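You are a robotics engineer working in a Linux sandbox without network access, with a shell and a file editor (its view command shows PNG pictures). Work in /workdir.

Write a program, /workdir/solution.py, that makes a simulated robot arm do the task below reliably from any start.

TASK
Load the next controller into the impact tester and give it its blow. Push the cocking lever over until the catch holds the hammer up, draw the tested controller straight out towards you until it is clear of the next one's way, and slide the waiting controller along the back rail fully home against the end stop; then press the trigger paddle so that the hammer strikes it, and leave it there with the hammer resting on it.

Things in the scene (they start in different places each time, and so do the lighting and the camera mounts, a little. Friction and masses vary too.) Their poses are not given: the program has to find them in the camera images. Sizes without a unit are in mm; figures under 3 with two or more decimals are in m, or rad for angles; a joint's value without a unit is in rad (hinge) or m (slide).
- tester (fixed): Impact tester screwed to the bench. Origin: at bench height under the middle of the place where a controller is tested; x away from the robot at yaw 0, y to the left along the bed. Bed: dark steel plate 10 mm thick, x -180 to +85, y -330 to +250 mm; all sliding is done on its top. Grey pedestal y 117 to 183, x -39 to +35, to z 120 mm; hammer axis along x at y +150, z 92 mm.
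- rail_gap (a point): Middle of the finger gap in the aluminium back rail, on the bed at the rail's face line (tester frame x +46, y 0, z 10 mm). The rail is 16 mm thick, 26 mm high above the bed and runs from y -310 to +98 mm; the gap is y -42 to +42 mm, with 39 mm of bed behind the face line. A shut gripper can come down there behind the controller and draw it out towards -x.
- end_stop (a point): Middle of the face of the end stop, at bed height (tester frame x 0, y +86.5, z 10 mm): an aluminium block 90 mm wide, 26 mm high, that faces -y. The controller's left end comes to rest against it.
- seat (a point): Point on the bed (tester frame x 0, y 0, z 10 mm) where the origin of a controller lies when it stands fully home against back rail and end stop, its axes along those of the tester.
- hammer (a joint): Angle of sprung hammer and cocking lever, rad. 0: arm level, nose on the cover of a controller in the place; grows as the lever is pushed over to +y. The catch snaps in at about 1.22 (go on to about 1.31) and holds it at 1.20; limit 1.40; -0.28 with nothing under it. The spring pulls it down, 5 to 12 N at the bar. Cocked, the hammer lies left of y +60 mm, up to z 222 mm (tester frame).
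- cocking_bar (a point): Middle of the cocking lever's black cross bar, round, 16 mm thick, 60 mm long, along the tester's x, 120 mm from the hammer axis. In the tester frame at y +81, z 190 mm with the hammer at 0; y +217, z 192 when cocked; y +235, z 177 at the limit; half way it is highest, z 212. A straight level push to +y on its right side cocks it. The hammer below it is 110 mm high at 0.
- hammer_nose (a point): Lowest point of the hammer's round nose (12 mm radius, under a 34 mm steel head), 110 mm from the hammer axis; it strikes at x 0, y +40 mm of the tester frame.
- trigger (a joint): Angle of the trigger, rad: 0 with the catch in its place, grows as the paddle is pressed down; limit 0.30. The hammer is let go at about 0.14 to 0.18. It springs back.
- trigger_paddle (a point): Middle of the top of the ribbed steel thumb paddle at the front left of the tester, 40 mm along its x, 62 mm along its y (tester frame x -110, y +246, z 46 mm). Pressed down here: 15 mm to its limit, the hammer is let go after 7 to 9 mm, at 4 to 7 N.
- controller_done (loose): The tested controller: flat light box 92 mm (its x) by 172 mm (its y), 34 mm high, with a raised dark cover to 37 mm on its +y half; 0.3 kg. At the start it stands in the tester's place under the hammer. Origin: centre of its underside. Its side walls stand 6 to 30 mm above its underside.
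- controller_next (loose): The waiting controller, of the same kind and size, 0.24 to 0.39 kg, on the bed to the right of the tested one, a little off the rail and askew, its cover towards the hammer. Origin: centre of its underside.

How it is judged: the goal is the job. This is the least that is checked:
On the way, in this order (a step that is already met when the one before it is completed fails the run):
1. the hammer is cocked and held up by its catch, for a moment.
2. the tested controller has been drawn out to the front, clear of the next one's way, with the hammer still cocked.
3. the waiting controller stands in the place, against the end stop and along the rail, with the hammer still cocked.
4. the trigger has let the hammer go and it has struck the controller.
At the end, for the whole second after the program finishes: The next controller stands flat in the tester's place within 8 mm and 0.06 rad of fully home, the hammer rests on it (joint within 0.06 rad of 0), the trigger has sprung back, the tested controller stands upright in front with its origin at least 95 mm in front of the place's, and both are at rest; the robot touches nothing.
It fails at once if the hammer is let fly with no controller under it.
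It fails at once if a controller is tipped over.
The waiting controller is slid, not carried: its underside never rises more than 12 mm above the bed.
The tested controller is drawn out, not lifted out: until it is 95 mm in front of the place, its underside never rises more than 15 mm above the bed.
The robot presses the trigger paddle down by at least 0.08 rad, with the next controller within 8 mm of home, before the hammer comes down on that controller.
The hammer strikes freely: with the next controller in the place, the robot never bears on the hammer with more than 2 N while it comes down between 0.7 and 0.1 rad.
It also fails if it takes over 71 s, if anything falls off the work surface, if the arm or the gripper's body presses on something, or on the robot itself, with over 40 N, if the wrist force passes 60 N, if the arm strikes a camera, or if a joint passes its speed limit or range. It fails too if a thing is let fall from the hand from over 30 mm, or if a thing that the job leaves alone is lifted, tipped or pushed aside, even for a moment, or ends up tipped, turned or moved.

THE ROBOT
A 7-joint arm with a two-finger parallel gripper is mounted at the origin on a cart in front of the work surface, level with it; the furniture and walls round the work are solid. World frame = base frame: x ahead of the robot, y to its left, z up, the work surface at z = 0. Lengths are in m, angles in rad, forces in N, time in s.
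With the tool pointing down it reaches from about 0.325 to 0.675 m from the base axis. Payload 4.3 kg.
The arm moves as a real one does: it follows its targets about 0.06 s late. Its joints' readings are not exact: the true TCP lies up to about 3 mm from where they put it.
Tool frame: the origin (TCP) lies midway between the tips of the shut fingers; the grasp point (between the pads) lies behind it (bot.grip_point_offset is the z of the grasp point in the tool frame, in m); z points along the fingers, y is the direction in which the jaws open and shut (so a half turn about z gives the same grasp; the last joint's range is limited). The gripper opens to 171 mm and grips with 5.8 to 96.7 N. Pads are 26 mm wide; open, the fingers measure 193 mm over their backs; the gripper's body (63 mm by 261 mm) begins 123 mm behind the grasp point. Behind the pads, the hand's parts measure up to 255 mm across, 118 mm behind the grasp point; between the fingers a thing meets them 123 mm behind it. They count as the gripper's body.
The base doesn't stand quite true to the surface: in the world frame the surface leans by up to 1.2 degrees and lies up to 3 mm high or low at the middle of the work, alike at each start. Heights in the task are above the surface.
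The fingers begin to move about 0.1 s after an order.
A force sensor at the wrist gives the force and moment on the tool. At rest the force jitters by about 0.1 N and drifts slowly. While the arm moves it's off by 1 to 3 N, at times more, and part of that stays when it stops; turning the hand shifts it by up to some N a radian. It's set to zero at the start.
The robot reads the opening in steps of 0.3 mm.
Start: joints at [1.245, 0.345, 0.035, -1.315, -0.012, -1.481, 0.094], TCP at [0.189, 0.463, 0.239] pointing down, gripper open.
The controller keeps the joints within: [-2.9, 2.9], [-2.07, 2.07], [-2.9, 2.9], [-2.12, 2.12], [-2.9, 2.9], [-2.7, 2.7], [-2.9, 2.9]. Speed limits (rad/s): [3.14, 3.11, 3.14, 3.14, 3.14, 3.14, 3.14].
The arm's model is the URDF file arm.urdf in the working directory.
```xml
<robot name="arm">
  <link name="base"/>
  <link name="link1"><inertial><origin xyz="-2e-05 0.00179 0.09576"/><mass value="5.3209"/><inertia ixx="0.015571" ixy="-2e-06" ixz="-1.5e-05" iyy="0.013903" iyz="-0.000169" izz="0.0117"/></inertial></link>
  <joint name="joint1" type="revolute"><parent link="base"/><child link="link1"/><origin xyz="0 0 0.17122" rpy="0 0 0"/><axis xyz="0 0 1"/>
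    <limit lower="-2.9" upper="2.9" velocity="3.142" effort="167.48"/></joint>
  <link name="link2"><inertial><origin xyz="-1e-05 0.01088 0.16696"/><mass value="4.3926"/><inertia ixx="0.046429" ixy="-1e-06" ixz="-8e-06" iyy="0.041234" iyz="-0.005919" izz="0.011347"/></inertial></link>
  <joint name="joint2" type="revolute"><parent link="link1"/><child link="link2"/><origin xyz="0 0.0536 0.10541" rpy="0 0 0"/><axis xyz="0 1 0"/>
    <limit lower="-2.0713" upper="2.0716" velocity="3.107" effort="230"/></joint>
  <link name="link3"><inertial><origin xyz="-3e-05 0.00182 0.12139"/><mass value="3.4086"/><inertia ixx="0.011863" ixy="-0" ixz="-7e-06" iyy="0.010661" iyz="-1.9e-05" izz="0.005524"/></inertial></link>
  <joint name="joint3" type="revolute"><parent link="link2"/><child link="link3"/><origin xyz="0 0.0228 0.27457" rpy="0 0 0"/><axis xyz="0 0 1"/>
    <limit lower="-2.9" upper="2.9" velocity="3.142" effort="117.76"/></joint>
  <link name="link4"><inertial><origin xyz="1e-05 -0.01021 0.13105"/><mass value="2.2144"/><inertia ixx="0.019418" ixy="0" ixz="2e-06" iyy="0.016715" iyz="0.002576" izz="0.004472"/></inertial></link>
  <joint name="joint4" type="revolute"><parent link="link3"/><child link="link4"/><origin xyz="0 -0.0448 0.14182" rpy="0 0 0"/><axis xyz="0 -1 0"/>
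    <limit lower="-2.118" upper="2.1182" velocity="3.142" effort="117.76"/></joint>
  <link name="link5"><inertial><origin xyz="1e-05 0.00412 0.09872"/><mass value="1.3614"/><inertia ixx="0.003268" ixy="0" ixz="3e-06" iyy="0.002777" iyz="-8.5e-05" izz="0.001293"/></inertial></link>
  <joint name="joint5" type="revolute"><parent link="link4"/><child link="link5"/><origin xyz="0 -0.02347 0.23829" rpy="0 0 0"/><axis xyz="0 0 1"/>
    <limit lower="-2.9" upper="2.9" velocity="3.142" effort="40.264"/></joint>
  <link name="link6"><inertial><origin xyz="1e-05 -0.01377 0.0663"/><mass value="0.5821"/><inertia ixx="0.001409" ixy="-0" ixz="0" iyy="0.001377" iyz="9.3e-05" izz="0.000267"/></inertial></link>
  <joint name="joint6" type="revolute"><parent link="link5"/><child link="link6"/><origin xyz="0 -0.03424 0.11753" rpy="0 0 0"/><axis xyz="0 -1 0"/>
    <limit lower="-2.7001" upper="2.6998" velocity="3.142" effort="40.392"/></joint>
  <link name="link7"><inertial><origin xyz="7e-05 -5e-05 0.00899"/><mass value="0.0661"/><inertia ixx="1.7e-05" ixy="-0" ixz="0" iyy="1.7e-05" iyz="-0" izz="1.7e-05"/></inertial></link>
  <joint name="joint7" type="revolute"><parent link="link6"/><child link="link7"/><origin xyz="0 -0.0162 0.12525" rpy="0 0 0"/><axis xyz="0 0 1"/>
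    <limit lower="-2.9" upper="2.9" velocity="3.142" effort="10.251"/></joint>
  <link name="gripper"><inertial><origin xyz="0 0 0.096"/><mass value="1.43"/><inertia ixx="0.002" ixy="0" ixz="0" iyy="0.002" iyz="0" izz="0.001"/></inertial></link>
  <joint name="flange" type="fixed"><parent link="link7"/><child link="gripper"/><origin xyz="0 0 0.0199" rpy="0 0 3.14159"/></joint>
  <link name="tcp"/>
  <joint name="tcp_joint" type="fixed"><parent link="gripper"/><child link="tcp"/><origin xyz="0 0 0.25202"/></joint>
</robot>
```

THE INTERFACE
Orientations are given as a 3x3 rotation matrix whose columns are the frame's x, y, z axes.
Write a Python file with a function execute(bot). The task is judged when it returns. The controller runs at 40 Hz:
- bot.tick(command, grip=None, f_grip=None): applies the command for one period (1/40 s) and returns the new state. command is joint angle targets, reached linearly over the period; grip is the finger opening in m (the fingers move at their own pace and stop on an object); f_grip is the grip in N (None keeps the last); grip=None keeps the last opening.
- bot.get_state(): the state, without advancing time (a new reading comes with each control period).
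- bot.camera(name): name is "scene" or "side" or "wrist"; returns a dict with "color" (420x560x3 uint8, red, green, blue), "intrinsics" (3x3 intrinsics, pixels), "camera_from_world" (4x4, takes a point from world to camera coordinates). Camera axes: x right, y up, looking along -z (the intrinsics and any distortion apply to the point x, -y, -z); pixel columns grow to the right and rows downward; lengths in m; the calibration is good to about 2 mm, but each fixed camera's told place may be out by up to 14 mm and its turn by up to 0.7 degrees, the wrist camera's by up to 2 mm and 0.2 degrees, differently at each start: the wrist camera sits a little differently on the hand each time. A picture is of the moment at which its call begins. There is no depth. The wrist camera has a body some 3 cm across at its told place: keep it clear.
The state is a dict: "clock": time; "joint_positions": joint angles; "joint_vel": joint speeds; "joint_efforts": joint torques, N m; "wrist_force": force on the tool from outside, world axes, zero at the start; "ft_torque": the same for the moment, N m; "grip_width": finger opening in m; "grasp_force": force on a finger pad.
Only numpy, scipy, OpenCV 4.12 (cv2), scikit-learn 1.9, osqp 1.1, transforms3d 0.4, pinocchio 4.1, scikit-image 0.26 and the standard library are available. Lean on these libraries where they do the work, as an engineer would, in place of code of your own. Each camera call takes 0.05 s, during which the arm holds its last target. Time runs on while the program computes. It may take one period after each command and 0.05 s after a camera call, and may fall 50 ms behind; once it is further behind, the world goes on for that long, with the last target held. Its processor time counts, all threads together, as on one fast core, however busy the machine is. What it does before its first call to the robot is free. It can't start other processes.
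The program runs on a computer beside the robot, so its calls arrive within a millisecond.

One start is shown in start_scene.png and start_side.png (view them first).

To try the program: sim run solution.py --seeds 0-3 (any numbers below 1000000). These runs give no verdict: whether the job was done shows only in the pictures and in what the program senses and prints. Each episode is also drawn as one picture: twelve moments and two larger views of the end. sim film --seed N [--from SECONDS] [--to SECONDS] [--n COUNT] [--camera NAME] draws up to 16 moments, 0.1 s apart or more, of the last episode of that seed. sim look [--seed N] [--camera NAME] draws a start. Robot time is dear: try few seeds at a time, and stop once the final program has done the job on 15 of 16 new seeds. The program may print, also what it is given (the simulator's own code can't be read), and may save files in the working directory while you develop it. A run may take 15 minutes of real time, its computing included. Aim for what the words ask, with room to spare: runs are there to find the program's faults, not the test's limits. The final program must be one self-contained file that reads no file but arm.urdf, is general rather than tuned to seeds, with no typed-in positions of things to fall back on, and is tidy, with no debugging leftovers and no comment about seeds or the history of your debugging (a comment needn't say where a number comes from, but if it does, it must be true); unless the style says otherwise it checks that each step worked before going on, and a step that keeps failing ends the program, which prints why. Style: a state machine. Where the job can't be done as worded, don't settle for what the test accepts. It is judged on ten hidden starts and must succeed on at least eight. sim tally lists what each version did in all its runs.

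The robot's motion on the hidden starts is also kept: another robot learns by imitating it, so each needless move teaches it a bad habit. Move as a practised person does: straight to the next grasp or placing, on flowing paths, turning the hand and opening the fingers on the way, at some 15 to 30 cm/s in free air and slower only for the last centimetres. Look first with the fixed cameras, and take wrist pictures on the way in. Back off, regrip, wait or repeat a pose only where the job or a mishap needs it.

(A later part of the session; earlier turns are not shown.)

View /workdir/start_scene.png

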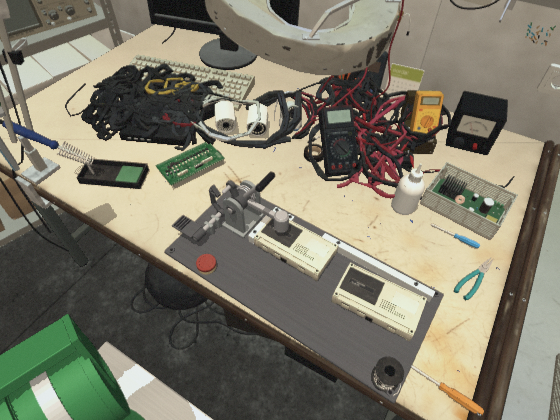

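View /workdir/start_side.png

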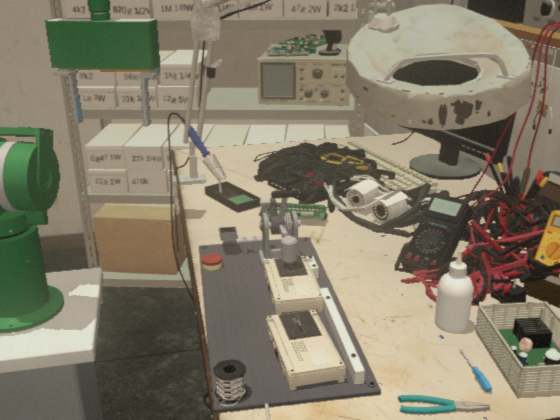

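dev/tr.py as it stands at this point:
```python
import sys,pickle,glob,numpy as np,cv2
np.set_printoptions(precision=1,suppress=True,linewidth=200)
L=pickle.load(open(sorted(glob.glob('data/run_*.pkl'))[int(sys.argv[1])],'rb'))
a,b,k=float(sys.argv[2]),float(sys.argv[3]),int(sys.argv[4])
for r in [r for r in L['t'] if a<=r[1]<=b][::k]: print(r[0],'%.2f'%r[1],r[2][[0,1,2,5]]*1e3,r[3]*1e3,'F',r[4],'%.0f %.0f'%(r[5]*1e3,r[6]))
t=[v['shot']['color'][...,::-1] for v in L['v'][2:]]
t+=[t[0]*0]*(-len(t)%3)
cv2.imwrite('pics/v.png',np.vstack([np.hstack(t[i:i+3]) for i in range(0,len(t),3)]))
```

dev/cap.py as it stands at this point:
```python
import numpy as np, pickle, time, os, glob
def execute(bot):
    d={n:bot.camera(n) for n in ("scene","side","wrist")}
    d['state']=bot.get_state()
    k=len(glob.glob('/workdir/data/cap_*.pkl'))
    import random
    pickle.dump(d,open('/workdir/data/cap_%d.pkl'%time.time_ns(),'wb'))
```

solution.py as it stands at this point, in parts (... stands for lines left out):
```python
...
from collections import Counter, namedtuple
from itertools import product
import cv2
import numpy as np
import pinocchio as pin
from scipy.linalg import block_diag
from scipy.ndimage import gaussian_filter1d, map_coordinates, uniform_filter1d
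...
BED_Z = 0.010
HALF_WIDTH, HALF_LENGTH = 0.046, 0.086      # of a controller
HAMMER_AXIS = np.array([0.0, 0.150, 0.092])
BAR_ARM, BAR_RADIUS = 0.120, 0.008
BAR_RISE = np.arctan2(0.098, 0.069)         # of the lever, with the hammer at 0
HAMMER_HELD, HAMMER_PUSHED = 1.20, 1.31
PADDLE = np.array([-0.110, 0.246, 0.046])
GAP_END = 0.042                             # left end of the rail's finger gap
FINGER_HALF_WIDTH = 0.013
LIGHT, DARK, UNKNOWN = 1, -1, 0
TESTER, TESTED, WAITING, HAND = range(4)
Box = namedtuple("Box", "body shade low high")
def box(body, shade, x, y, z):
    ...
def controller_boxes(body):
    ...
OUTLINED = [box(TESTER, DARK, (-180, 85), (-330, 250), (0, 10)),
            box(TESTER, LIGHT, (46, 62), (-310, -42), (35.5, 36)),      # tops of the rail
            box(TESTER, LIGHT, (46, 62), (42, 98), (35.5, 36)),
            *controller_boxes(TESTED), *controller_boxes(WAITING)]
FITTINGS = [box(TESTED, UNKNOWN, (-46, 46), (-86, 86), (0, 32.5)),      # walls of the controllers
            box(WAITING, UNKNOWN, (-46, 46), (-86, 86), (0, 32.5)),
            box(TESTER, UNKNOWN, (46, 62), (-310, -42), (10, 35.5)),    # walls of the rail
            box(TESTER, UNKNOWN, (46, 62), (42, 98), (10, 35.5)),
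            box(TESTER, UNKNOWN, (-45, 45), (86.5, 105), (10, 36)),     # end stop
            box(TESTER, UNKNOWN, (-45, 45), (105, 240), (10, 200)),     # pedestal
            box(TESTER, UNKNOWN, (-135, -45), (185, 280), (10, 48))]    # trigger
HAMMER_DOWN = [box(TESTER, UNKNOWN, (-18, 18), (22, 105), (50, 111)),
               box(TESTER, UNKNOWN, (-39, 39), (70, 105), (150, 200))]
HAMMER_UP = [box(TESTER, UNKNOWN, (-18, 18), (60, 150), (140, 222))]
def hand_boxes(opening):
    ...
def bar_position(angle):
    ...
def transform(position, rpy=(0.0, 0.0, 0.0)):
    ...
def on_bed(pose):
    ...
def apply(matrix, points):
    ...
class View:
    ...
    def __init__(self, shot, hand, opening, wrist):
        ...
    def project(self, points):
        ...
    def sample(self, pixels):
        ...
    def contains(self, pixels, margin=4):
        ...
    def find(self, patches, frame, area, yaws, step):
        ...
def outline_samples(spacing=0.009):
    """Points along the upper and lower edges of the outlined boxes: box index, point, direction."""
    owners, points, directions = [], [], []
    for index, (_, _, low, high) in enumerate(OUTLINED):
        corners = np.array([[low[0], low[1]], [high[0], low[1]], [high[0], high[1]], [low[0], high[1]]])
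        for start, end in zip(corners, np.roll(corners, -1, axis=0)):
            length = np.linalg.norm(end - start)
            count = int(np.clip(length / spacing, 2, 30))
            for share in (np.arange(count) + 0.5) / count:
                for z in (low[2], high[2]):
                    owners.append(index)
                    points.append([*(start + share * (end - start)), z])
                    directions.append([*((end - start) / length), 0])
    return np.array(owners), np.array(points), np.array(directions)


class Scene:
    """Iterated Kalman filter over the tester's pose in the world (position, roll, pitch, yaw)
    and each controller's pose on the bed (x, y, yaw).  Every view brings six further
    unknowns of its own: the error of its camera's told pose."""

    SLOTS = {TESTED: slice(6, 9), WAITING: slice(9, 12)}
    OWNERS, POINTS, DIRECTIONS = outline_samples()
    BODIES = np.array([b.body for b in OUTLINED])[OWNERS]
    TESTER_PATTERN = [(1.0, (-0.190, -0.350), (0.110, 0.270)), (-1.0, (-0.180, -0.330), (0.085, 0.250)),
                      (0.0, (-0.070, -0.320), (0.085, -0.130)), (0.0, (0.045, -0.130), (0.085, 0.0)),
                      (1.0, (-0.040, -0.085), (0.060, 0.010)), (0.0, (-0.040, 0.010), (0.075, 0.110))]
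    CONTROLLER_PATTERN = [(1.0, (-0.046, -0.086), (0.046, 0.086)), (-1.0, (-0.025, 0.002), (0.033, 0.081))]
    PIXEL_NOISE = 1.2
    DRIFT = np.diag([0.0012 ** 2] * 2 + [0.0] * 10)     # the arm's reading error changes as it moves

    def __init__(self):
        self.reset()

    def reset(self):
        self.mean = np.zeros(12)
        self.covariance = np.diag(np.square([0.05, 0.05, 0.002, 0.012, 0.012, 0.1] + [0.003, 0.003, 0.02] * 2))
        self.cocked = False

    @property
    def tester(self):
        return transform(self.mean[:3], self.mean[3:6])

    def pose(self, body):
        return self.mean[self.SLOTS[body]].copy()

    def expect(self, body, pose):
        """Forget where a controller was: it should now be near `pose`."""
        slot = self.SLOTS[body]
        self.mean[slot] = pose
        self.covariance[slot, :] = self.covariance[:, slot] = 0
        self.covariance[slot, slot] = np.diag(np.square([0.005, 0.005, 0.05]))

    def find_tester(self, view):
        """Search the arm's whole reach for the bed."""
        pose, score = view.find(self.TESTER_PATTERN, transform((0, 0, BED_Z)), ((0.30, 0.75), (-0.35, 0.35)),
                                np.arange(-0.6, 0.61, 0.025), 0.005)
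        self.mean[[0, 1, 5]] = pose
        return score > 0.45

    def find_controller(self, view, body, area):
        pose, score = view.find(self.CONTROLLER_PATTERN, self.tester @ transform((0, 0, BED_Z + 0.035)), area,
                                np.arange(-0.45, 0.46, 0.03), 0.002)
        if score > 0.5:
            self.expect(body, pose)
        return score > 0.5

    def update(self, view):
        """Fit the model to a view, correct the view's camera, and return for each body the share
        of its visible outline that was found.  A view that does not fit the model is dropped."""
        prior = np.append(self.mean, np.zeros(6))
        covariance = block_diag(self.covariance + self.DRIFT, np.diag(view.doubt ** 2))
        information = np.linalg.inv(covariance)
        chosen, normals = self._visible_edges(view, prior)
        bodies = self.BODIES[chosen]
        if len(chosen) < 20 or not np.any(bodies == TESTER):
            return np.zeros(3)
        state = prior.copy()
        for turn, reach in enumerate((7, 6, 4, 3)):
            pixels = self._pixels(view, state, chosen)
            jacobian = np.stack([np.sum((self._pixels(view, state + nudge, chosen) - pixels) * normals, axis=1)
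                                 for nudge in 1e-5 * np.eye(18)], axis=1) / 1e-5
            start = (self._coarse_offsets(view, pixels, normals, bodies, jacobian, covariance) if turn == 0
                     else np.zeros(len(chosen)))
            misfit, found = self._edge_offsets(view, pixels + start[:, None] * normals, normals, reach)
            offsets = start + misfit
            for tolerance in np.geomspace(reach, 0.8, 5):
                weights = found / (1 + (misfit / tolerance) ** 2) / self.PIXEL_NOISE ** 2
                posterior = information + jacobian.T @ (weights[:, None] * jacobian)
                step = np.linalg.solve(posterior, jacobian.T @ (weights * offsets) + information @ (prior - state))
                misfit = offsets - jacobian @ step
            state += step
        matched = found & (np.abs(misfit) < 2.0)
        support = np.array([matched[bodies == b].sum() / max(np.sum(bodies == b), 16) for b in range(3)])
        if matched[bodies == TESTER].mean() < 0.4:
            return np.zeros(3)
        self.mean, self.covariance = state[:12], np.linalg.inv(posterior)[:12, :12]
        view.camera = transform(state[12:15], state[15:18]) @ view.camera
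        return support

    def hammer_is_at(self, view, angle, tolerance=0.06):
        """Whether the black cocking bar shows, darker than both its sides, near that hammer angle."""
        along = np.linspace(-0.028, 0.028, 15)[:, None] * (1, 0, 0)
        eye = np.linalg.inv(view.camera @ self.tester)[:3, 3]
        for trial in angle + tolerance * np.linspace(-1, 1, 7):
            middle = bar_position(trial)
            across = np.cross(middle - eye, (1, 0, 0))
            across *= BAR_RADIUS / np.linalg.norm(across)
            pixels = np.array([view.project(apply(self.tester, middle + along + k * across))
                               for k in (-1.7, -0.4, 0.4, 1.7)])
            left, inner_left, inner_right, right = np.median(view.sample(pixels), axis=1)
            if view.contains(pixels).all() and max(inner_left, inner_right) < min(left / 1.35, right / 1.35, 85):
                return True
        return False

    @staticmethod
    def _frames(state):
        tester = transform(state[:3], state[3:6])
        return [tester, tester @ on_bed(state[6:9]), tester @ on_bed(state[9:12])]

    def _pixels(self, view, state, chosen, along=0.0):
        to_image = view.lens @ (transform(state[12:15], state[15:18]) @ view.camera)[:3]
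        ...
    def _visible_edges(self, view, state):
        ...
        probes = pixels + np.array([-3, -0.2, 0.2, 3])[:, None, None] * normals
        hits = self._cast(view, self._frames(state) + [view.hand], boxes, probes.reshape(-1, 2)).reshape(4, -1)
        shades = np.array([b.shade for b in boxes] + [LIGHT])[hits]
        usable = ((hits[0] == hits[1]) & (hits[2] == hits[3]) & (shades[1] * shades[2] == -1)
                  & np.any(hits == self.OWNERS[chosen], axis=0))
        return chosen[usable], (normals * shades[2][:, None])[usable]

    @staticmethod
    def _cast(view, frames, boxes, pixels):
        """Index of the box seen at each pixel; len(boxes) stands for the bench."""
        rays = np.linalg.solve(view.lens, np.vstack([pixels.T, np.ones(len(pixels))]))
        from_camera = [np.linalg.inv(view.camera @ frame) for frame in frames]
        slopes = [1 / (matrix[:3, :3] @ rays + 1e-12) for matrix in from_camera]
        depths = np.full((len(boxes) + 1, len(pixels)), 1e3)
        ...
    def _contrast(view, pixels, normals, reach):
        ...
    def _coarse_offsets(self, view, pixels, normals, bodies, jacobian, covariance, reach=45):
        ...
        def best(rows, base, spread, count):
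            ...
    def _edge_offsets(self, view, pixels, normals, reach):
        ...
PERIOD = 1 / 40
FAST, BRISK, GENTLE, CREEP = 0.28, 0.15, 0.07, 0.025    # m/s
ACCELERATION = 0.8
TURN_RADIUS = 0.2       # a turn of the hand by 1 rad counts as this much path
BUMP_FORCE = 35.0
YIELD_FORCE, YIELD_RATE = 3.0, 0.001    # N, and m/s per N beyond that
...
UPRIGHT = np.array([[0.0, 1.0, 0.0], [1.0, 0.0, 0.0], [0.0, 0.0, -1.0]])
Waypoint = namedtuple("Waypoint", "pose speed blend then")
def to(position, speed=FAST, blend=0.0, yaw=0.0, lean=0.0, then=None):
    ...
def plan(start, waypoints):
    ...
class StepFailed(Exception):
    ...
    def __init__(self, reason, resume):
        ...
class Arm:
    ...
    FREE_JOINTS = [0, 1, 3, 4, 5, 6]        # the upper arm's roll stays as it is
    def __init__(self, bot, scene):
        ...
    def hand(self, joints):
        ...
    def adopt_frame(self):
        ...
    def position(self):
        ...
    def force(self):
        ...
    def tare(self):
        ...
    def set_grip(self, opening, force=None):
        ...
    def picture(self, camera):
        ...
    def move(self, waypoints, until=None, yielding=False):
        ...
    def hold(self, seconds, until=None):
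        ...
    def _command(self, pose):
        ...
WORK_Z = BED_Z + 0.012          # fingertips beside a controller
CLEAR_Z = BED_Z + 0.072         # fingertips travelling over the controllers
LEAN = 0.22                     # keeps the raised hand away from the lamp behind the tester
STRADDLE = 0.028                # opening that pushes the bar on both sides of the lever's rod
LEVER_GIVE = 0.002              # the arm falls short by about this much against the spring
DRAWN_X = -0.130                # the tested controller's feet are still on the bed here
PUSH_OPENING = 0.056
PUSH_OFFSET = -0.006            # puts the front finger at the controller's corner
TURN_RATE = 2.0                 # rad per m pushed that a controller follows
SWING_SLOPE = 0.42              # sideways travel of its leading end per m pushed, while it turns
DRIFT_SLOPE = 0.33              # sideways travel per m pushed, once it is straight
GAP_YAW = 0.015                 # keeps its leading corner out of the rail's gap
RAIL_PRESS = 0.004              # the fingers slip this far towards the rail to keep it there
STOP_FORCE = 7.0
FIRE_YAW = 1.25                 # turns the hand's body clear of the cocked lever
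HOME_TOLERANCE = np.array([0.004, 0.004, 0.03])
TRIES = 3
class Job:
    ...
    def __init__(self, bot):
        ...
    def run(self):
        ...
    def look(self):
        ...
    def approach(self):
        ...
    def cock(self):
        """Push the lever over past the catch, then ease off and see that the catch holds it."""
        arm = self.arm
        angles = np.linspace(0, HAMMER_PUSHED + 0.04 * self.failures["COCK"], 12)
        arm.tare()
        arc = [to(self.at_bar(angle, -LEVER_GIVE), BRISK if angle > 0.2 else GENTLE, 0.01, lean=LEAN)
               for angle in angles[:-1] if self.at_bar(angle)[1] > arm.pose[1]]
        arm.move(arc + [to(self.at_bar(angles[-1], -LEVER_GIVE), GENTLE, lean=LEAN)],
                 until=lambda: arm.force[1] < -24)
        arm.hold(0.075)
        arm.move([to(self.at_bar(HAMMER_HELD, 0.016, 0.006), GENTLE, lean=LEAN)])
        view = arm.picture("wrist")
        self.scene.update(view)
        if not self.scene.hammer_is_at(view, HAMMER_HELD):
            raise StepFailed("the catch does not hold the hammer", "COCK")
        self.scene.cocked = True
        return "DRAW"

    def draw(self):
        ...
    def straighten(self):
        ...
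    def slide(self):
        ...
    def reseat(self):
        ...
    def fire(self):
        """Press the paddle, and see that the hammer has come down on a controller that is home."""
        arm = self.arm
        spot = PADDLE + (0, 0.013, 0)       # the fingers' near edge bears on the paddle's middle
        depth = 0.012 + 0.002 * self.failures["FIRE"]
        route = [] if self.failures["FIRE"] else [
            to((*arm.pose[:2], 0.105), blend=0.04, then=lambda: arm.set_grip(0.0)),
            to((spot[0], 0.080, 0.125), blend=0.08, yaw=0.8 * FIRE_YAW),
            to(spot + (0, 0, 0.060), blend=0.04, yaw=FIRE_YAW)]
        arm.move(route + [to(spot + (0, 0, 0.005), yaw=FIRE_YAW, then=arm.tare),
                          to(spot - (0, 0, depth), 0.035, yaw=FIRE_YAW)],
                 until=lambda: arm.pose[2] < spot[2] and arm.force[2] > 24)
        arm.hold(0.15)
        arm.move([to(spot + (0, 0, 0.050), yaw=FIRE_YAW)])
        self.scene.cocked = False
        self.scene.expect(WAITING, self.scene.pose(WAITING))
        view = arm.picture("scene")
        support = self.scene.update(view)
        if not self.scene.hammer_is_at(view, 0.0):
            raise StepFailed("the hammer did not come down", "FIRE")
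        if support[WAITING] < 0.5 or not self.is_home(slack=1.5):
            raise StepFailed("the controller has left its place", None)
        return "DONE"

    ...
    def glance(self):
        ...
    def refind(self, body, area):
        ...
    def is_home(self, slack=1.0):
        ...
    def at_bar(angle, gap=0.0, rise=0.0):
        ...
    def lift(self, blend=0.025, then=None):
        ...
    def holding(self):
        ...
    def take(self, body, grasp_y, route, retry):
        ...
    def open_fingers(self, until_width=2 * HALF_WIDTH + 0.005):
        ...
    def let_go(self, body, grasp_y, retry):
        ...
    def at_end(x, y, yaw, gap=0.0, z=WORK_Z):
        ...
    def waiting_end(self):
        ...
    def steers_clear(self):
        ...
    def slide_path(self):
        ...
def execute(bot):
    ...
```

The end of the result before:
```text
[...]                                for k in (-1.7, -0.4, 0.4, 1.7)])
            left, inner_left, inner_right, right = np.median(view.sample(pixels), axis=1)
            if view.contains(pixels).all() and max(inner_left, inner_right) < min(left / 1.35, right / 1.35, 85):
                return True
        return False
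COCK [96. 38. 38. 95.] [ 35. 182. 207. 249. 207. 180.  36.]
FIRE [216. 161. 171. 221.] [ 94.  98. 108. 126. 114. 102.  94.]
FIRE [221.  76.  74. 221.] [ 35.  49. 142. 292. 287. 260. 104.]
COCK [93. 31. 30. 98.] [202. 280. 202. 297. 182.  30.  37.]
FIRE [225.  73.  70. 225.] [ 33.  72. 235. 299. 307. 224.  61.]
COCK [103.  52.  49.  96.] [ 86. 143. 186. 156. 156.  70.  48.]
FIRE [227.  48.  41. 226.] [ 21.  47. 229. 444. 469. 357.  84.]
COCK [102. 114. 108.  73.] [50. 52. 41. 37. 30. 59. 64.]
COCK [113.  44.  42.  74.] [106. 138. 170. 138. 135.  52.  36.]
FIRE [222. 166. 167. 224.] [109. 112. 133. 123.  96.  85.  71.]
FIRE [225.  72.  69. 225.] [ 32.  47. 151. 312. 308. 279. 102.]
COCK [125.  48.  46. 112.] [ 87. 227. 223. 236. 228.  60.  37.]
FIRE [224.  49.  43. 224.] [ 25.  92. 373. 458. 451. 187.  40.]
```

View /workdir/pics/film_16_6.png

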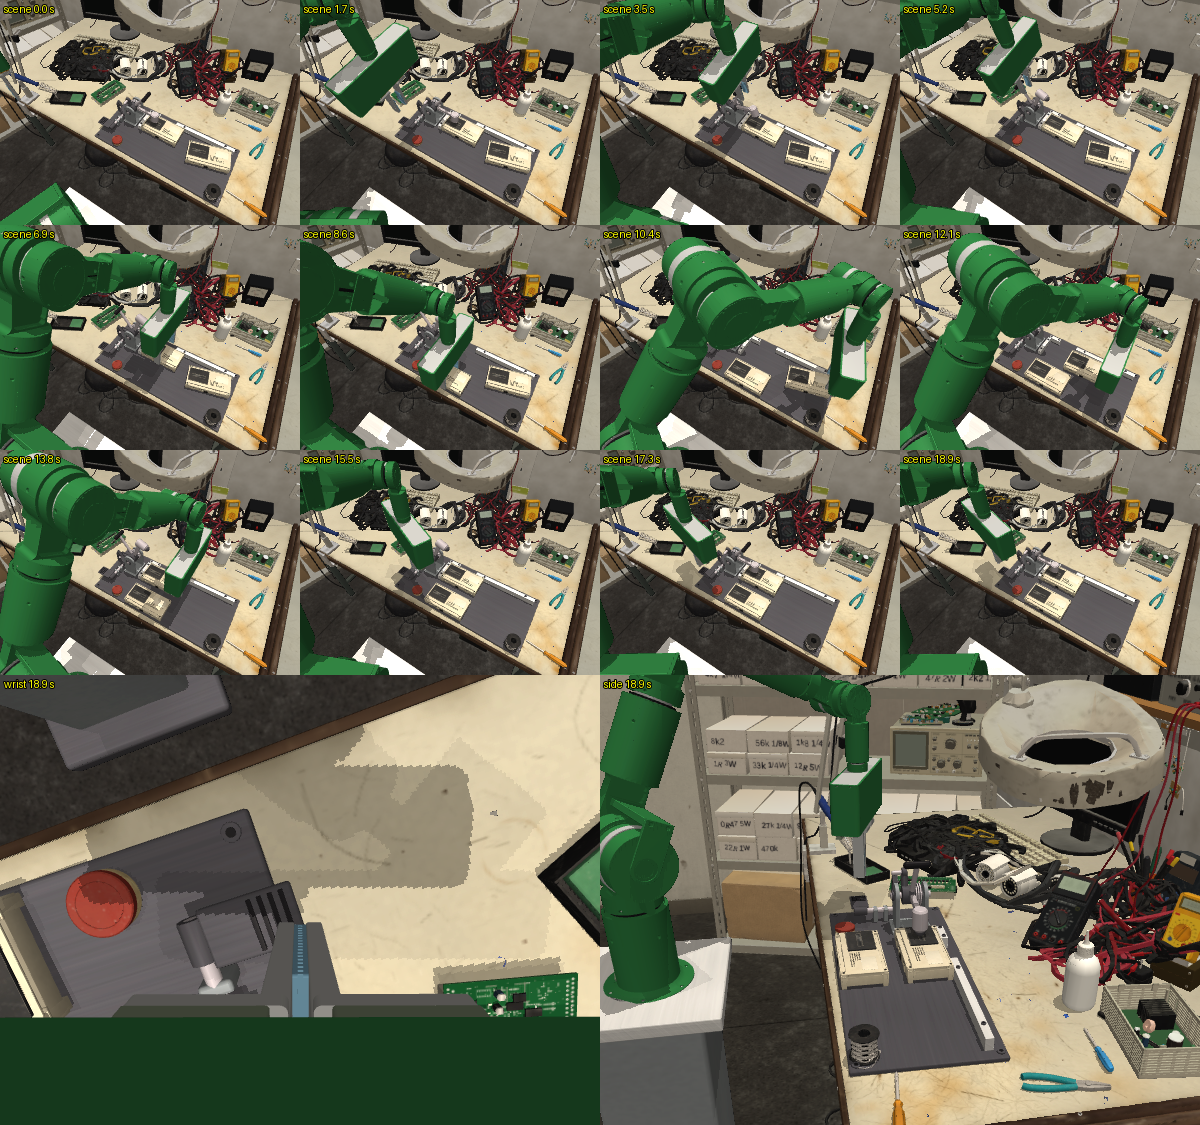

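```bash
cd /workdir; python - <<'E'
s=open('solution.py').read()
def rep(a,b):
    global s
    assert s.count(a)==1,a
    s=s.replace(a,b)
a=s.index("    def hammer_is_at");b=s.index("    @staticmethod\n    def _frames")
s=s[:a]+'''    def bar_contrast(self, view, angle):
        """How many times darker than both its sides the picture is where the black cocking bar
        would be, at best, with the hammer near `angle`."""
        along = np.linspace(-0.028, 0.028, 15)[:, None] * (1, 0, 0)
        eye = np.linalg.inv(view.camera @ self.tester)[:3, 3]
        contrast = 0.0
        for trial in angle + np.linspace(-0.06, 0.06, 7):
            middle = bar_position(trial)
            across = np.cross(middle - eye, (1, 0, 0))
            across *= BAR_RADIUS / np.linalg.norm(across)
            pixels = np.array([view.project(apply(self.tester, middle + along + k * across))
                               for k in (-1.7, -0.4, 0.4, 1.7)])
            left, *inner, right = np.median(view.sample(pixels), axis=1)
            if view.contains(pixels).all():
                contrast = max(contrast, min(left, right) / max(*inner, 1.0))
        return contrast

'''+s[b:]
rep('''        arm.hold(0.075)
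''','''        arm.hold(0.075)
        load = -arm.force[1]
''')
rep('''        view = arm.picture("wrist")
        self.scene.update(view)
        if not self.scene.hammer_is_at(view, HAMMER_HELD):
''','''        relieved = load > 5 and abs(arm.force[1]) < 2
        view = arm.picture("wrist")
        self.scene.update(view)
        if not relieved and self.scene.bar_contrast(view, HAMMER_HELD) < 1.25:
''')
rep("then ease off and see that the catch holds it.","then ease off and feel or see that the catch holds it.")
rep("if not self.scene.hammer_is_at(view, 0.0):","if self.scene.bar_contrast(view, 0.0) < 1.9:")
rep("    TESTER_PATTERN = [","    # Rectangles (brightness, low corner, high corner), each painted over those before it.\n    TESTER_PATTERN = [")
open('solution.py','w').write(s)
E
python - <<'E'
import sys,glob,pickle;sys.path.insert(0,'/workdir')
import os;os.chdir('/workdir')
from solution import *
f0=View.find
def f(s,*a):
    r=f0(s,*a);print('%.2f'%r[1],end=' ');return r
View.find=f
for p in sorted(glob.glob('data/cap_*')):
    d=pickle.load(open(p,'rb'));v=View(d['scene'],np.eye(4),.1,0);s=Scene();s.find_tester(v);s.find_controller(v,WAITING,((-0.10, 0.02), (-0.29, -0.16)));s.update(v);print('%.1f'%s.bar_contrast(v,0),end=' | ')
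E
echo; sim run solution.py --seeds 100-103
```

```text
0.65 0.92 4.8 | 0.66 0.93 2.9 | 0.61 0.92 5.1 | 0.70 0.92 4.4 | 0.70 0.93 4.7 | 0.69 0.93 3.1 | 0.69 0.93 3.0 | 0.70 0.90 3.3 | 0.68 0.93 3.1 | 0.68 0.93 4.8 | 0.68 0.94 2.7 | 0.63 0.91 5.0 | 
seed 100: ran (19.02 s)
  peaks (forces smoothed over 0.04 s; joint_speed as a share of its limit): {'wrist_N': 16.36, 'joint_speed': 0.26}
  printed:
    Done: the next controller is home and has had its blow.
seed 101: ran (16.45 s)
  peaks (forces smoothed over 0.04 s; joint_speed as a share of its limit): {'wrist_N': 24.06, 'joint_speed': 0.3}
  printed:
    SLIDE failed: the waiting controller is not home.
    SLIDE failed: the waiting controller is not home.
    SLIDE failed: the waiting controller is not home.
    Giving up in SLIDE.
seed 102: ran (18.85 s)
  peaks (forces smoothed over 0.04 s; joint_speed as a share of its limit): {'wrist_N': 17.37, 'joint_speed': 0.29}
  printed:
    Done: the next controller is home and has had its blow.
seed 103: ran (19.02 s)
  peaks (forces smoothed over 0.04 s; joint_speed as a share of its limit): {'wrist_N': 26.12, 'joint_speed': 0.35}
  printed:
    Done: the next controller is home and has had its blow.
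seed 100 drawn, picture: /workdir/pics/film_22_100.png
seed 101 drawn, picture: /workdir/pics/film_22_101.png
seed 102 drawn, picture: /workdir/pics/film_22_102.png
seed 103 drawn, picture: /workdir/pics/film_22_103.png
4 run
```

```bash
cd /workdir; cat solution.py dev/wrap.py > dev/run.py; sim run dev/run.py --seeds 101; python dev/tr.py -1 10.2 12.4 2
```

View /workdir/pics/v.png

```text
seed 101: ran (22.35 s)
  peaks (forces smoothed over 0.04 s; joint_speed as a share of its limit): {'wrist_N': 24.06, 'joint_speed': 0.3}
  printed:
    > LOOK 0.00
        scene [ 97.4 100.   93.4] [ 552.3  -10.1   -0.2  -12.    10.2    8.8   -1.7   -0.7   -6.6  -21.1 -224.   173.1]
        side [100. 100. 100.] [ 546.3  -18.9   -0.2  -19.7   10.4    3.    -1.5   -0.8   -7.8  -21.9 -224.2  170.9]
    > APPROACH 0.10
        wrist [100. 100.   0.] [ 544.1  -25.    -0.9  -22.7   12.3   -1.6   -1.7   -1.6   -9.8  -21.9 -224.4  172. ]
    > COCK 2.95
        wrist [100.   0.   0.] [ 543.1  -24.5   -0.4  -21.6   14.3   -9.4   -1.8   -1.7   -8.6  -21.8 -224.4  172.9]
    > DRAW 5.20
        wrist [ 93.8 100.    0. ] [ 543.6  -24.9   -0.3  -20.8   14.2   -9.6   -1.9   -2.4   -6.6  -21.9 -224.5  173.3]
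    > SLIDE 8.90
        wrist [ 89.5   0.  100. ] [ 545.9  -23.7   -0.5  -18.2   14.4  -11.2 -130.9   -3.5    0.   -21.3 -224.6  179.5]
        wrist [ 88.9   0.  100. ] [ 546.9  -22.9   -0.3  -18.5   14.8  -12.2 -130.9   -3.5    0.   -19.2 -217.4  169.1]
    SLIDE failed: the waiting controller is not home.
    > SLIDE 11.75
        wrist [ 89.5   0.  100. ] [ 547.8  -22.8   -0.5  -17.5   14.6  -13.  -130.9   -3.5    0.   -19.7 -216.9  168.1]
        wrist [ 90.3   0.  100. ] [ 547.9  -22.4   -0.4  -17.9   15.5  -13.4 -130.9   -3.5    0.   -17.9 -209.7  155.4]
    SLIDE failed: the waiting controller is not home.
    > SLIDE 13.45
        wrist [ 89.7   0.  100. ] [ 548.4  -22.6   -0.4  -17.3   15.2  -14.  -130.9   -3.5    0.   -18.4 -209.2  155.8]
        wrist [ 93.8  50.  100. ] [ 546.6  -22.8   -0.4  -17.4   15.8  -14.  -125.7   -5.5   10.2   -0.4   -0.7    3.5]
    > FIRE 17.00
        scene [ 97.4  93.9 100. ] [ 547.   -23.6   -0.7  -18.7   15.6  -14.  -127.3   -3.7    6.7    1.2    1.8   -7.8]
    Done: the next controller is home and has had its blow.
    F  APPROACH [-2.3 -2.5  1.6] COCK [  9.1 -18.5  19. ] DRAW [ 8.1 -2.3 18.5] SLIDE [ -2.6 -12.    3.8] FIRE [-5.1 -5.3 14.5] maxq7 2.26
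seed 101 drawn, picture: /workdir/pics/film_23_101.png
1 run
SLIDE 10.20 [ -50.9 -223.5   82.   112.2] [ -53.1 -205.3   85.7] F [ 0.5 -1.8  1.1] 56 0
SLIDE 10.25 [ -46.1 -236.6   82.   119.1] [ -48.1 -218.3   85.9] F [ 0.8 -0.4  0.3] 56 0
SLIDE 10.30 [ -41.2 -249.6   82.   126.1] [ -43.1 -231.4   85.9] F [ 0.5 -0.7  1.3] 56 0
SLIDE 10.35 [ -36.3 -262.7   82.   133. ] [ -38.1 -244.5   86.1] F [ 0.4 -0.2  1.4] 56 0
SLIDE 10.40 [ -31.5 -275.7   82.   139.9] [ -33.1 -257.5   86.2] F [ 0.4 -0.8  1.7] 56 0
SLIDE 10.45 [ -26.6 -288.7   82.   146.8] [ -28.1 -270.6   86.3] F [ 0.3 -1.6  2.3] 56 0
SLIDE 10.50 [ -22.1 -300.9   82.   153.2] [ -23.2 -283.6   86.4] F [ 0.3 -0.7  1.4] 56 0
SLIDE 10.55 [ -18.2 -311.3   81.9  158.8] [ -18.5 -296.1   86.3] F [ 0.1 -1.6  1. ] 56 0
SLIDE 10.60 [ -15.  -319.8   80.9  163.3] [ -14.5 -307.1   85.8] F [ 1.2 -1.6  0.5] 56 0
SLIDE 10.65 [ -12.5 -326.2   78.4  166.8] [ -11.1 -316.2   84.6] F [ 0.7 -2.7  0.9] 56 0
SLIDE 10.70 [ -10.8 -330.8   74.6  169.5] [  -8.5 -323.    82.2] F [ 0.7 -2.2  1.4] 56 0
SLIDE 10.80 [  -9.5 -333.9   69.4  171.4] [  -7.6 -330.    74.6] F [ 0.5 -2.2 -0.4] 56 0
SLIDE 10.85 [  -8.7 -335.7   62.4  172.7] [  -8.8 -330.8   71.7] F [ 0.  -0.9  2.9] 56 0
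SLIDE 10.90 [  -8.5 -335.9   54.5  173.2] [  -8.5 -332.3   66.8] F [-0.8 -0.1  0.4] 56 0
SLIDE 10.95 [  -8.5 -335.3   46.9  173.3] [  -6.  -334.6   60. ] F [ 1.3 -1.6  1.8] 56 0
SLIDE 11.00 [  -8.7 -334.6   39.5  173.3] [  -5.4 -334.8   51.9] F [ 1.2 -1.2  0.8] 56 0
SLIDE 11.05 [  -8.8 -333.9   32.5  173.3] [  -6.1 -334.1   43.8] F [-0.2 -1.1  0.1] 56 0
SLIDE 11.10 [  -8.9 -333.4   27.1  173.3] [  -6.7 -333.4   36.4] F [ 0.4 -1.9  0.8] 56 0
SLIDE 11.15 [  -8.9 -333.    23.7  173.3] [  -7.2 -332.9   30.3] F [ 0.1 -1.2  0.4] 56 0
SLIDE 11.20 [  -9.  -332.9   22.3  173.3] [  -7.9 -332.7   26. ] F [-0.7 -0.7  0.5] 56 0
SLIDE 11.25 [  -9.  -332.9   22.   173.3] [  -8.3 -332.6   23.6] F [-0.5 -1.  -0.1] 56 0
SLIDE 11.30 [  -9.  -331.6   22.   174.1] [  -8.4 -332.6   22.9] F [ 0.5 -0.   1. ] 56 0
SLIDE 11.35 [  -9.2 -328.9   22.   175.8] [  -8.9 -332.5   22.1] F [ 0.7 -0.4  2.5] 56 0
SLIDE 11.40 [  -9.4 -325.    22.   176.7] [ -10.3 -331.    20.2] F [ 0.8 -1.4  2.2] 56 0
SLIDE 11.45 [  -9.7 -319.6   22.   171.7] [ -11.7 -327.3   18.4] F [ 0.4 -1.1  1.8] 56 0
SLIDE 11.50 [ -10.  -313.1   22.   159.7] [ -12.6 -322.    17.7] F [-2.1 -7.2  1.6] 56 1
SLIDE 11.55 [ -12.6 -322.2   18.3  159.7] [ -12.6 -317.1   17.8] F [2.4 7.8 2.7] 56 0
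SLIDE 11.60 [ -12.6 -322.5   19.9  159.7] [ -12.7 -318.5   17.6] F [1.3 0.5 1.1] 56 0
SLIDE 11.65 [ -12.7 -322.9   21.6  159.7] [ -13.1 -319.3   17.6] F [-0.5  0.3  0.3] 56 0
SLIDE 11.70 [ -12.7 -323.    22.   159.7] [ -12.4 -320.1   18.3] F [ 0.2 -0.4  0.6] 56 0
SLIDE 11.80 [ -12.7 -323.    23.3  159.7] [ -12.  -321.    19.5] F [0.2 0.  1.2] 56 0
SLIDE 11.85 [ -12.7 -323.    26.2  159.7] [ -12.5 -321.1   20.6] F [0.2 0.3 0.3] 56 0
SLIDE 11.90 [ -12.7 -323.    31.2  159.7] [ -12.9 -321.3   23.3] F [0.1 0.2 0.3] 56 0
SLIDE 11.95 [ -12.7 -323.    38.2  159.7] [ -13.2 -321.6   28.2] F [-0.1  0.3  0.1] 56 0
SLIDE 12.00 [ -12.7 -323.    47.2  159.7] [ -13.3 -322.    35.4] F [0.6 0.2 0.6] 56 0
SLIDE 12.05 [ -12.7 -323.    57.4  159.7] [ -13.3 -322.6   44.7] F [0.8 0.3 1.1] 56 0
SLIDE 12.10 [ -12.5 -323.2   66.7  159.9] [ -13.2 -323.4   55.3] F [0.4 0.  1.8] 56 0
SLIDE 12.15 [ -12.  -323.8   73.9  160.6] [ -12.7 -324.3   65.7] F [0.4 0.2 3.2] 56 0
SLIDE 12.20 [ -11.2 -324.9   78.9  161.7] [ -11.8 -325.4   74.4] F [-0.5  0.6  3.2] 56 0
SLIDE 12.25 [ -10.  -326.4   81.4  163.3] [ -10.5 -326.4   80.5] F [ 0.5 -0.2  3.1] 56 0
SLIDE 12.30 [  -8.8 -327.9   81.7  165. ] [  -8.9 -327.7   84.8] F [ 0.9 -0.2  2.5] 56 0
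SLIDE 12.35 [  -7.7 -329.1   79.6  166.5] [  -6.9 -329.2   87.1] F [1.5 0.2 3.8] 56 0
SLIDE 12.40 [  -6.9 -329.8   75.1  167.7] [  -5.8 -330.3   85.7] F [ 2.1 -0.   3.4] 56 0
```

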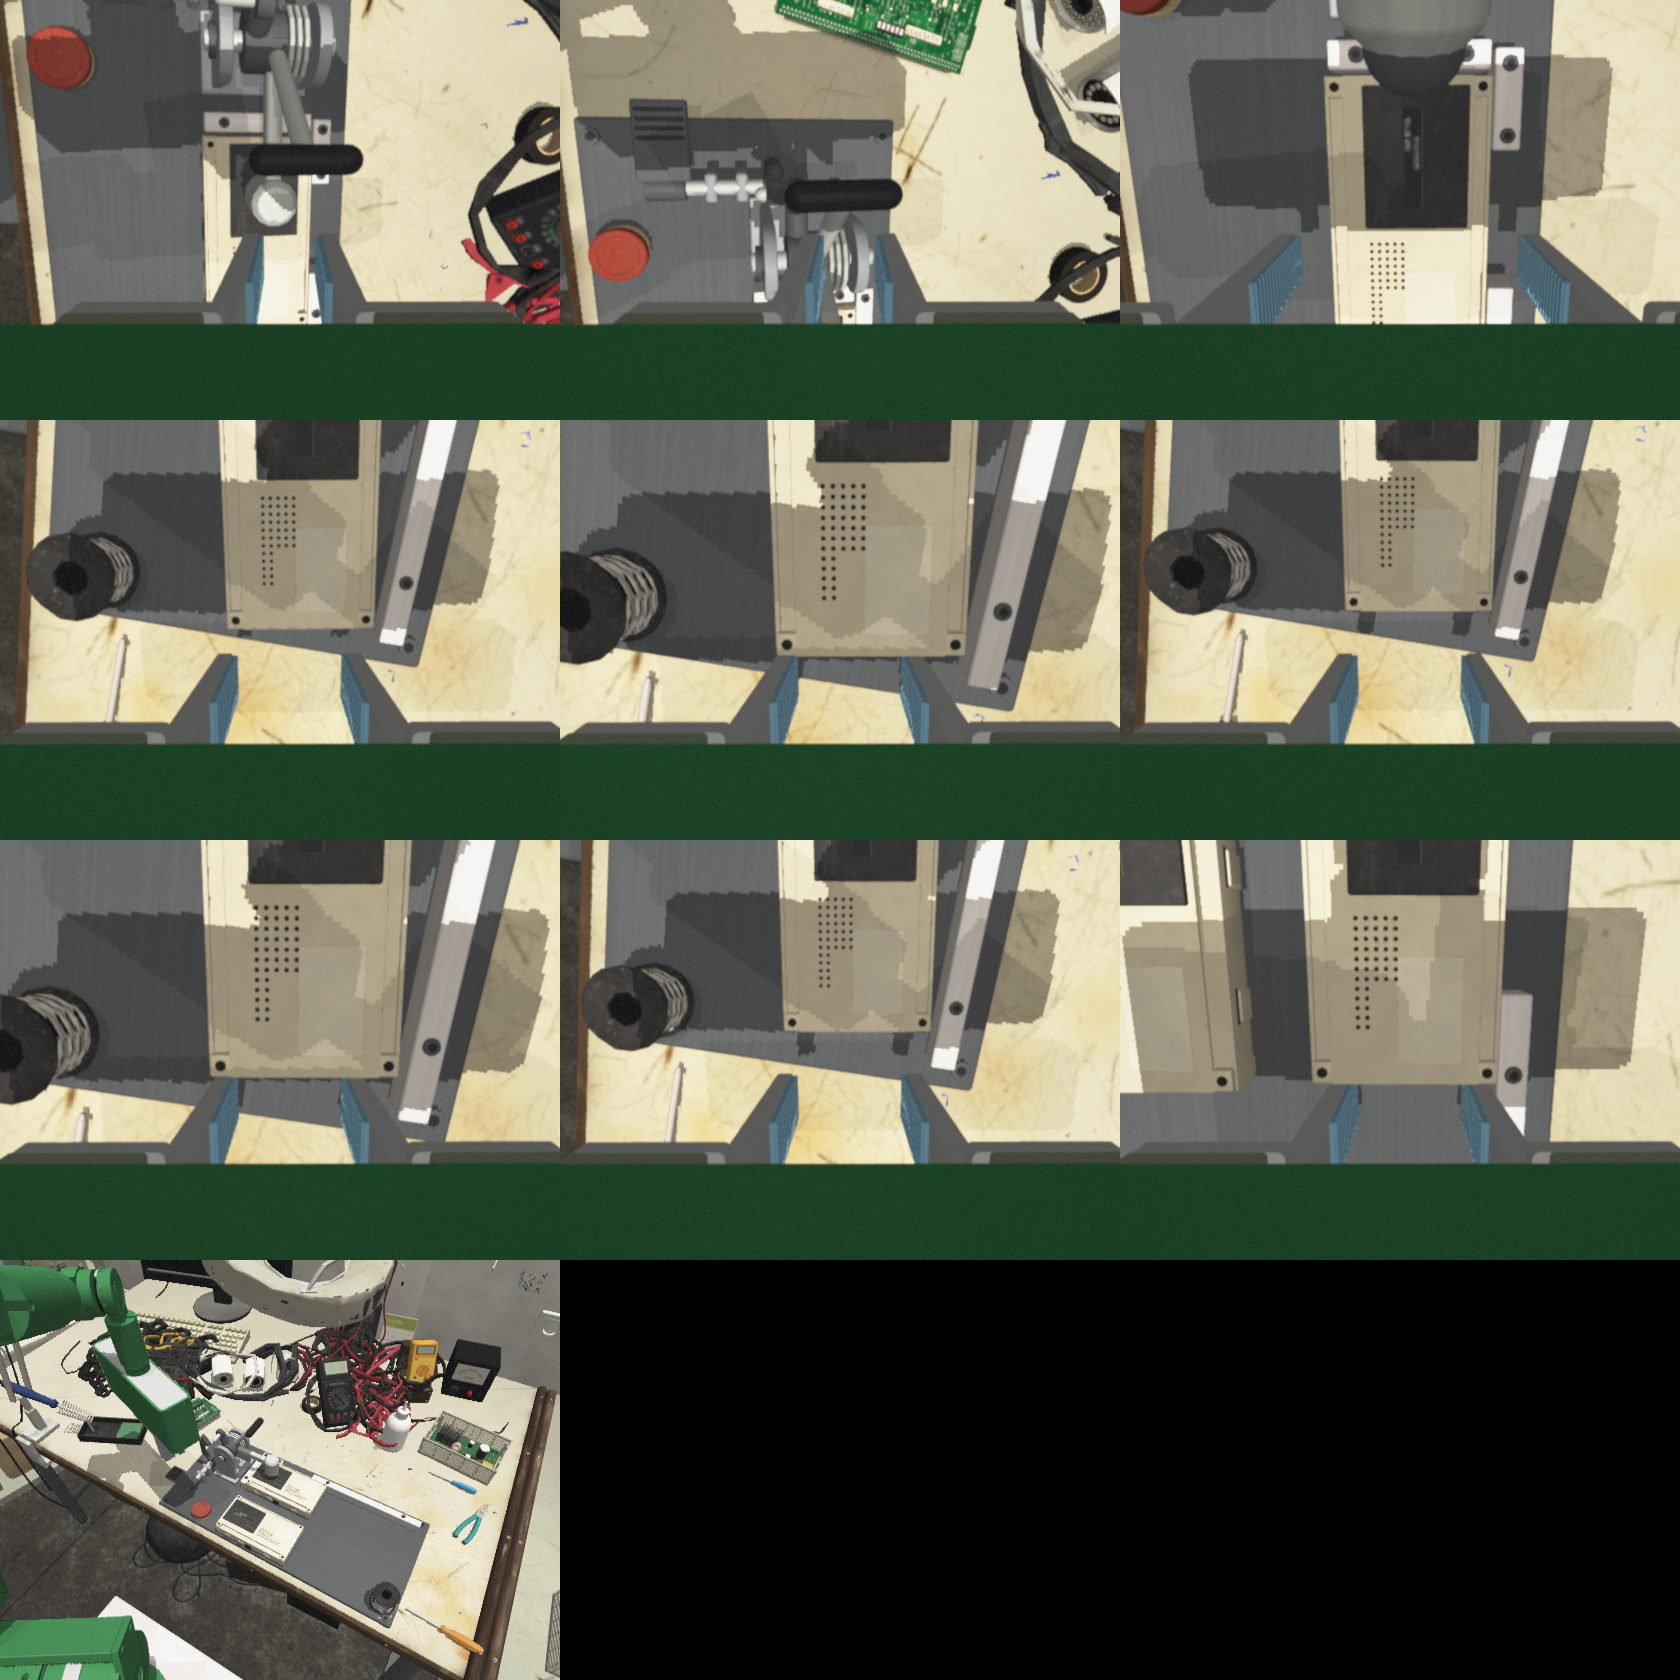

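```bash
cd /workdir; python - <<'E'
import sys,glob,pickle;sys.path.insert(0,'.')
from solution import *
np.set_printoptions(precision=1,suppress=True)
for f in sorted(glob.glob('data/run_*')):
  L=pickle.load(open(f,'rb'));v=L['v'][-1]
  s=Scene();s.mean=v['mean'].copy();s.covariance=v['cov'].copy();s.expect(TESTED,s.pose(TESTED));s.expect(WAITING,s.pose(WAITING));w=View(v['shot'],v['hand'],v['opening'],0);print(v['mean'][6:]*1e3,s.update(w),s.mean[6:]*1e3)
E
python dev/tr.py -1 8.5 9.6 2
```

```text
[-129.3   -2.7    7.    -0.6    1.6    2.3] [0.9 1.  0.9] [-129.3   -2.7    8.1   -0.8    2.    -9. ]
[-130.6   -3.4    9.3   -0.4   -0.4    5.6] [1. 1. 1.] [-130.8   -2.6    6.4   -0.9    1.3   -3.5]
[-130.    -0.8    8.8   -0.2    0.2    4.5] [1. 1. 1.] [-130.3   -0.4   12.6   -0.7    1.8  -11.7]
[-131.8   -2.1    3.5    0.1    1.9   -4.7] [1.  0.9 1. ] [-132.6   -1.9    5.5   -0.2    2.1   -3.2]
[-132.    -3.3    6.3   -0.3   -0.4    3.4] [1.  0.9 1. ] [-132.2   -3.     5.5   -0.8    1.6  -13.3]
[-125.7   -5.5   10.2   -0.4   -0.7    3.5] [1.  0.9 1. ] [-130.8   -3.8    3.3   -0.7    1.9   -6.7]
DRAW 8.50 [-116.2  -11.7   25.5   -0.9] [-109.8  -14.7   22.2] F [ 1.2 -0.1 -0.1] 92 8
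DRAW 8.55 [-122.5  -11.7   25.5   -0.5] [-117.3  -15.    22.2] F [ 0.6 -0.8 -0.8] 92 8
DRAW 8.60 [-126.9  -11.7   25.5   -0.2] [-124.1  -15.2   22.3] F [-0.9 -0.2 -1.2] 92 8
DRAW 8.65 [-129.2  -11.7   25.5   -0.1] [-129.1  -15.4   22.6] F [-1.3 -0.5 -2.3] 92 8
DRAW 8.70 [-129.9  -11.7   25.5   -0. ] [-131.4  -15.4   23.1] F [-0.8 -0.4 -1.8] 92 8
DRAW 8.75 [-130.   -11.7   25.5   -0. ] [-131.6  -15.    23.7] F [ 0.1 -0.5 -1.6] 92 8
DRAW 8.80 [-130.   -11.7   25.5   -0. ] [-131.1  -14.5   24. ] F [ 0.6 -0.2 -1.5] 92 8
DRAW 8.85 [-130.   -11.7   25.5   -0. ] [-131.  -14.   24.] F [ 0.9 -0.1  1.5] 93 0
DRAW 8.90 [-130.   -11.7   25.5   -0. ] [-130.9  -13.5   24.1] F [ 0.5 -0.2  1. ] 98 0
SLIDE 8.95 [-130.   -11.7   26.8   -0. ] [-130.8  -13.    24.4] F [ 0.5 -0.3  1. ] 104 0
SLIDE 9.00 [-130.   -11.7   29.7   -0. ] [-130.3  -12.6   25.1] F [ 0.6 -0.3  1.1] 108 0
SLIDE 9.05 [-130.   -11.7   34.7   -0. ] [-130.7  -12.3   27.1] F [ 0.7 -0.3 -0.3] 109 0
SLIDE 9.10 [-130.   -11.7   41.7   -0. ] [-131.9  -12.1   31.6] F [0.  0.1 0. ] 110 0
SLIDE 9.15 [-130.   -11.7   50.6   -0. ] [-132.   -12.    38.6] F [ 0.8  0.3 -0.3] 110 0
SLIDE 9.20 [-129.9  -11.9   60.1    0.1] [-131.6  -12.    47.4] F [ 0.7 -1.   0.6] 110 0
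SLIDE 9.25 [-129.4  -13.3   67.9    0.9] [-130.9  -12.1   57.3] F [ 0.6 -1.   1.5] 110 0
SLIDE 9.30 [-128.4  -16.1   73.7    2.3] [-129.5  -12.3   66.3] F [0.  0.4 1.9] 110 0
SLIDE 9.35 [-126.9  -20.1   77.8    4.5] [-127.8  -13.5   73.2] F [0.3 1.4 1.6] 110 0
SLIDE 9.40 [-124.8  -25.7   80.6    7.4] [-126.   -16.7   77.9] F [0.  0.7 1.8] 110 0
SLIDE 9.45 [-122.   -33.3   81.8   11.4] [-123.9  -22.    81.4] F [-0.6  0.8  1.4] 109 0
SLIDE 9.50 [-118.4  -42.8   82.    16.5] [-120.5  -29.2   84.2] F [0.1 1.2 2.3] 105 0
SLIDE 9.55 [-114.2  -54.1   82.    22.5] [-116.6  -38.3   85.5] F [0.  1.  2.2] 98 0
SLIDE 9.60 [-109.4  -66.9   82.    29.2] [-112.3  -49.3   85.8] F [0.3 0.6 1.6] 92 0
```

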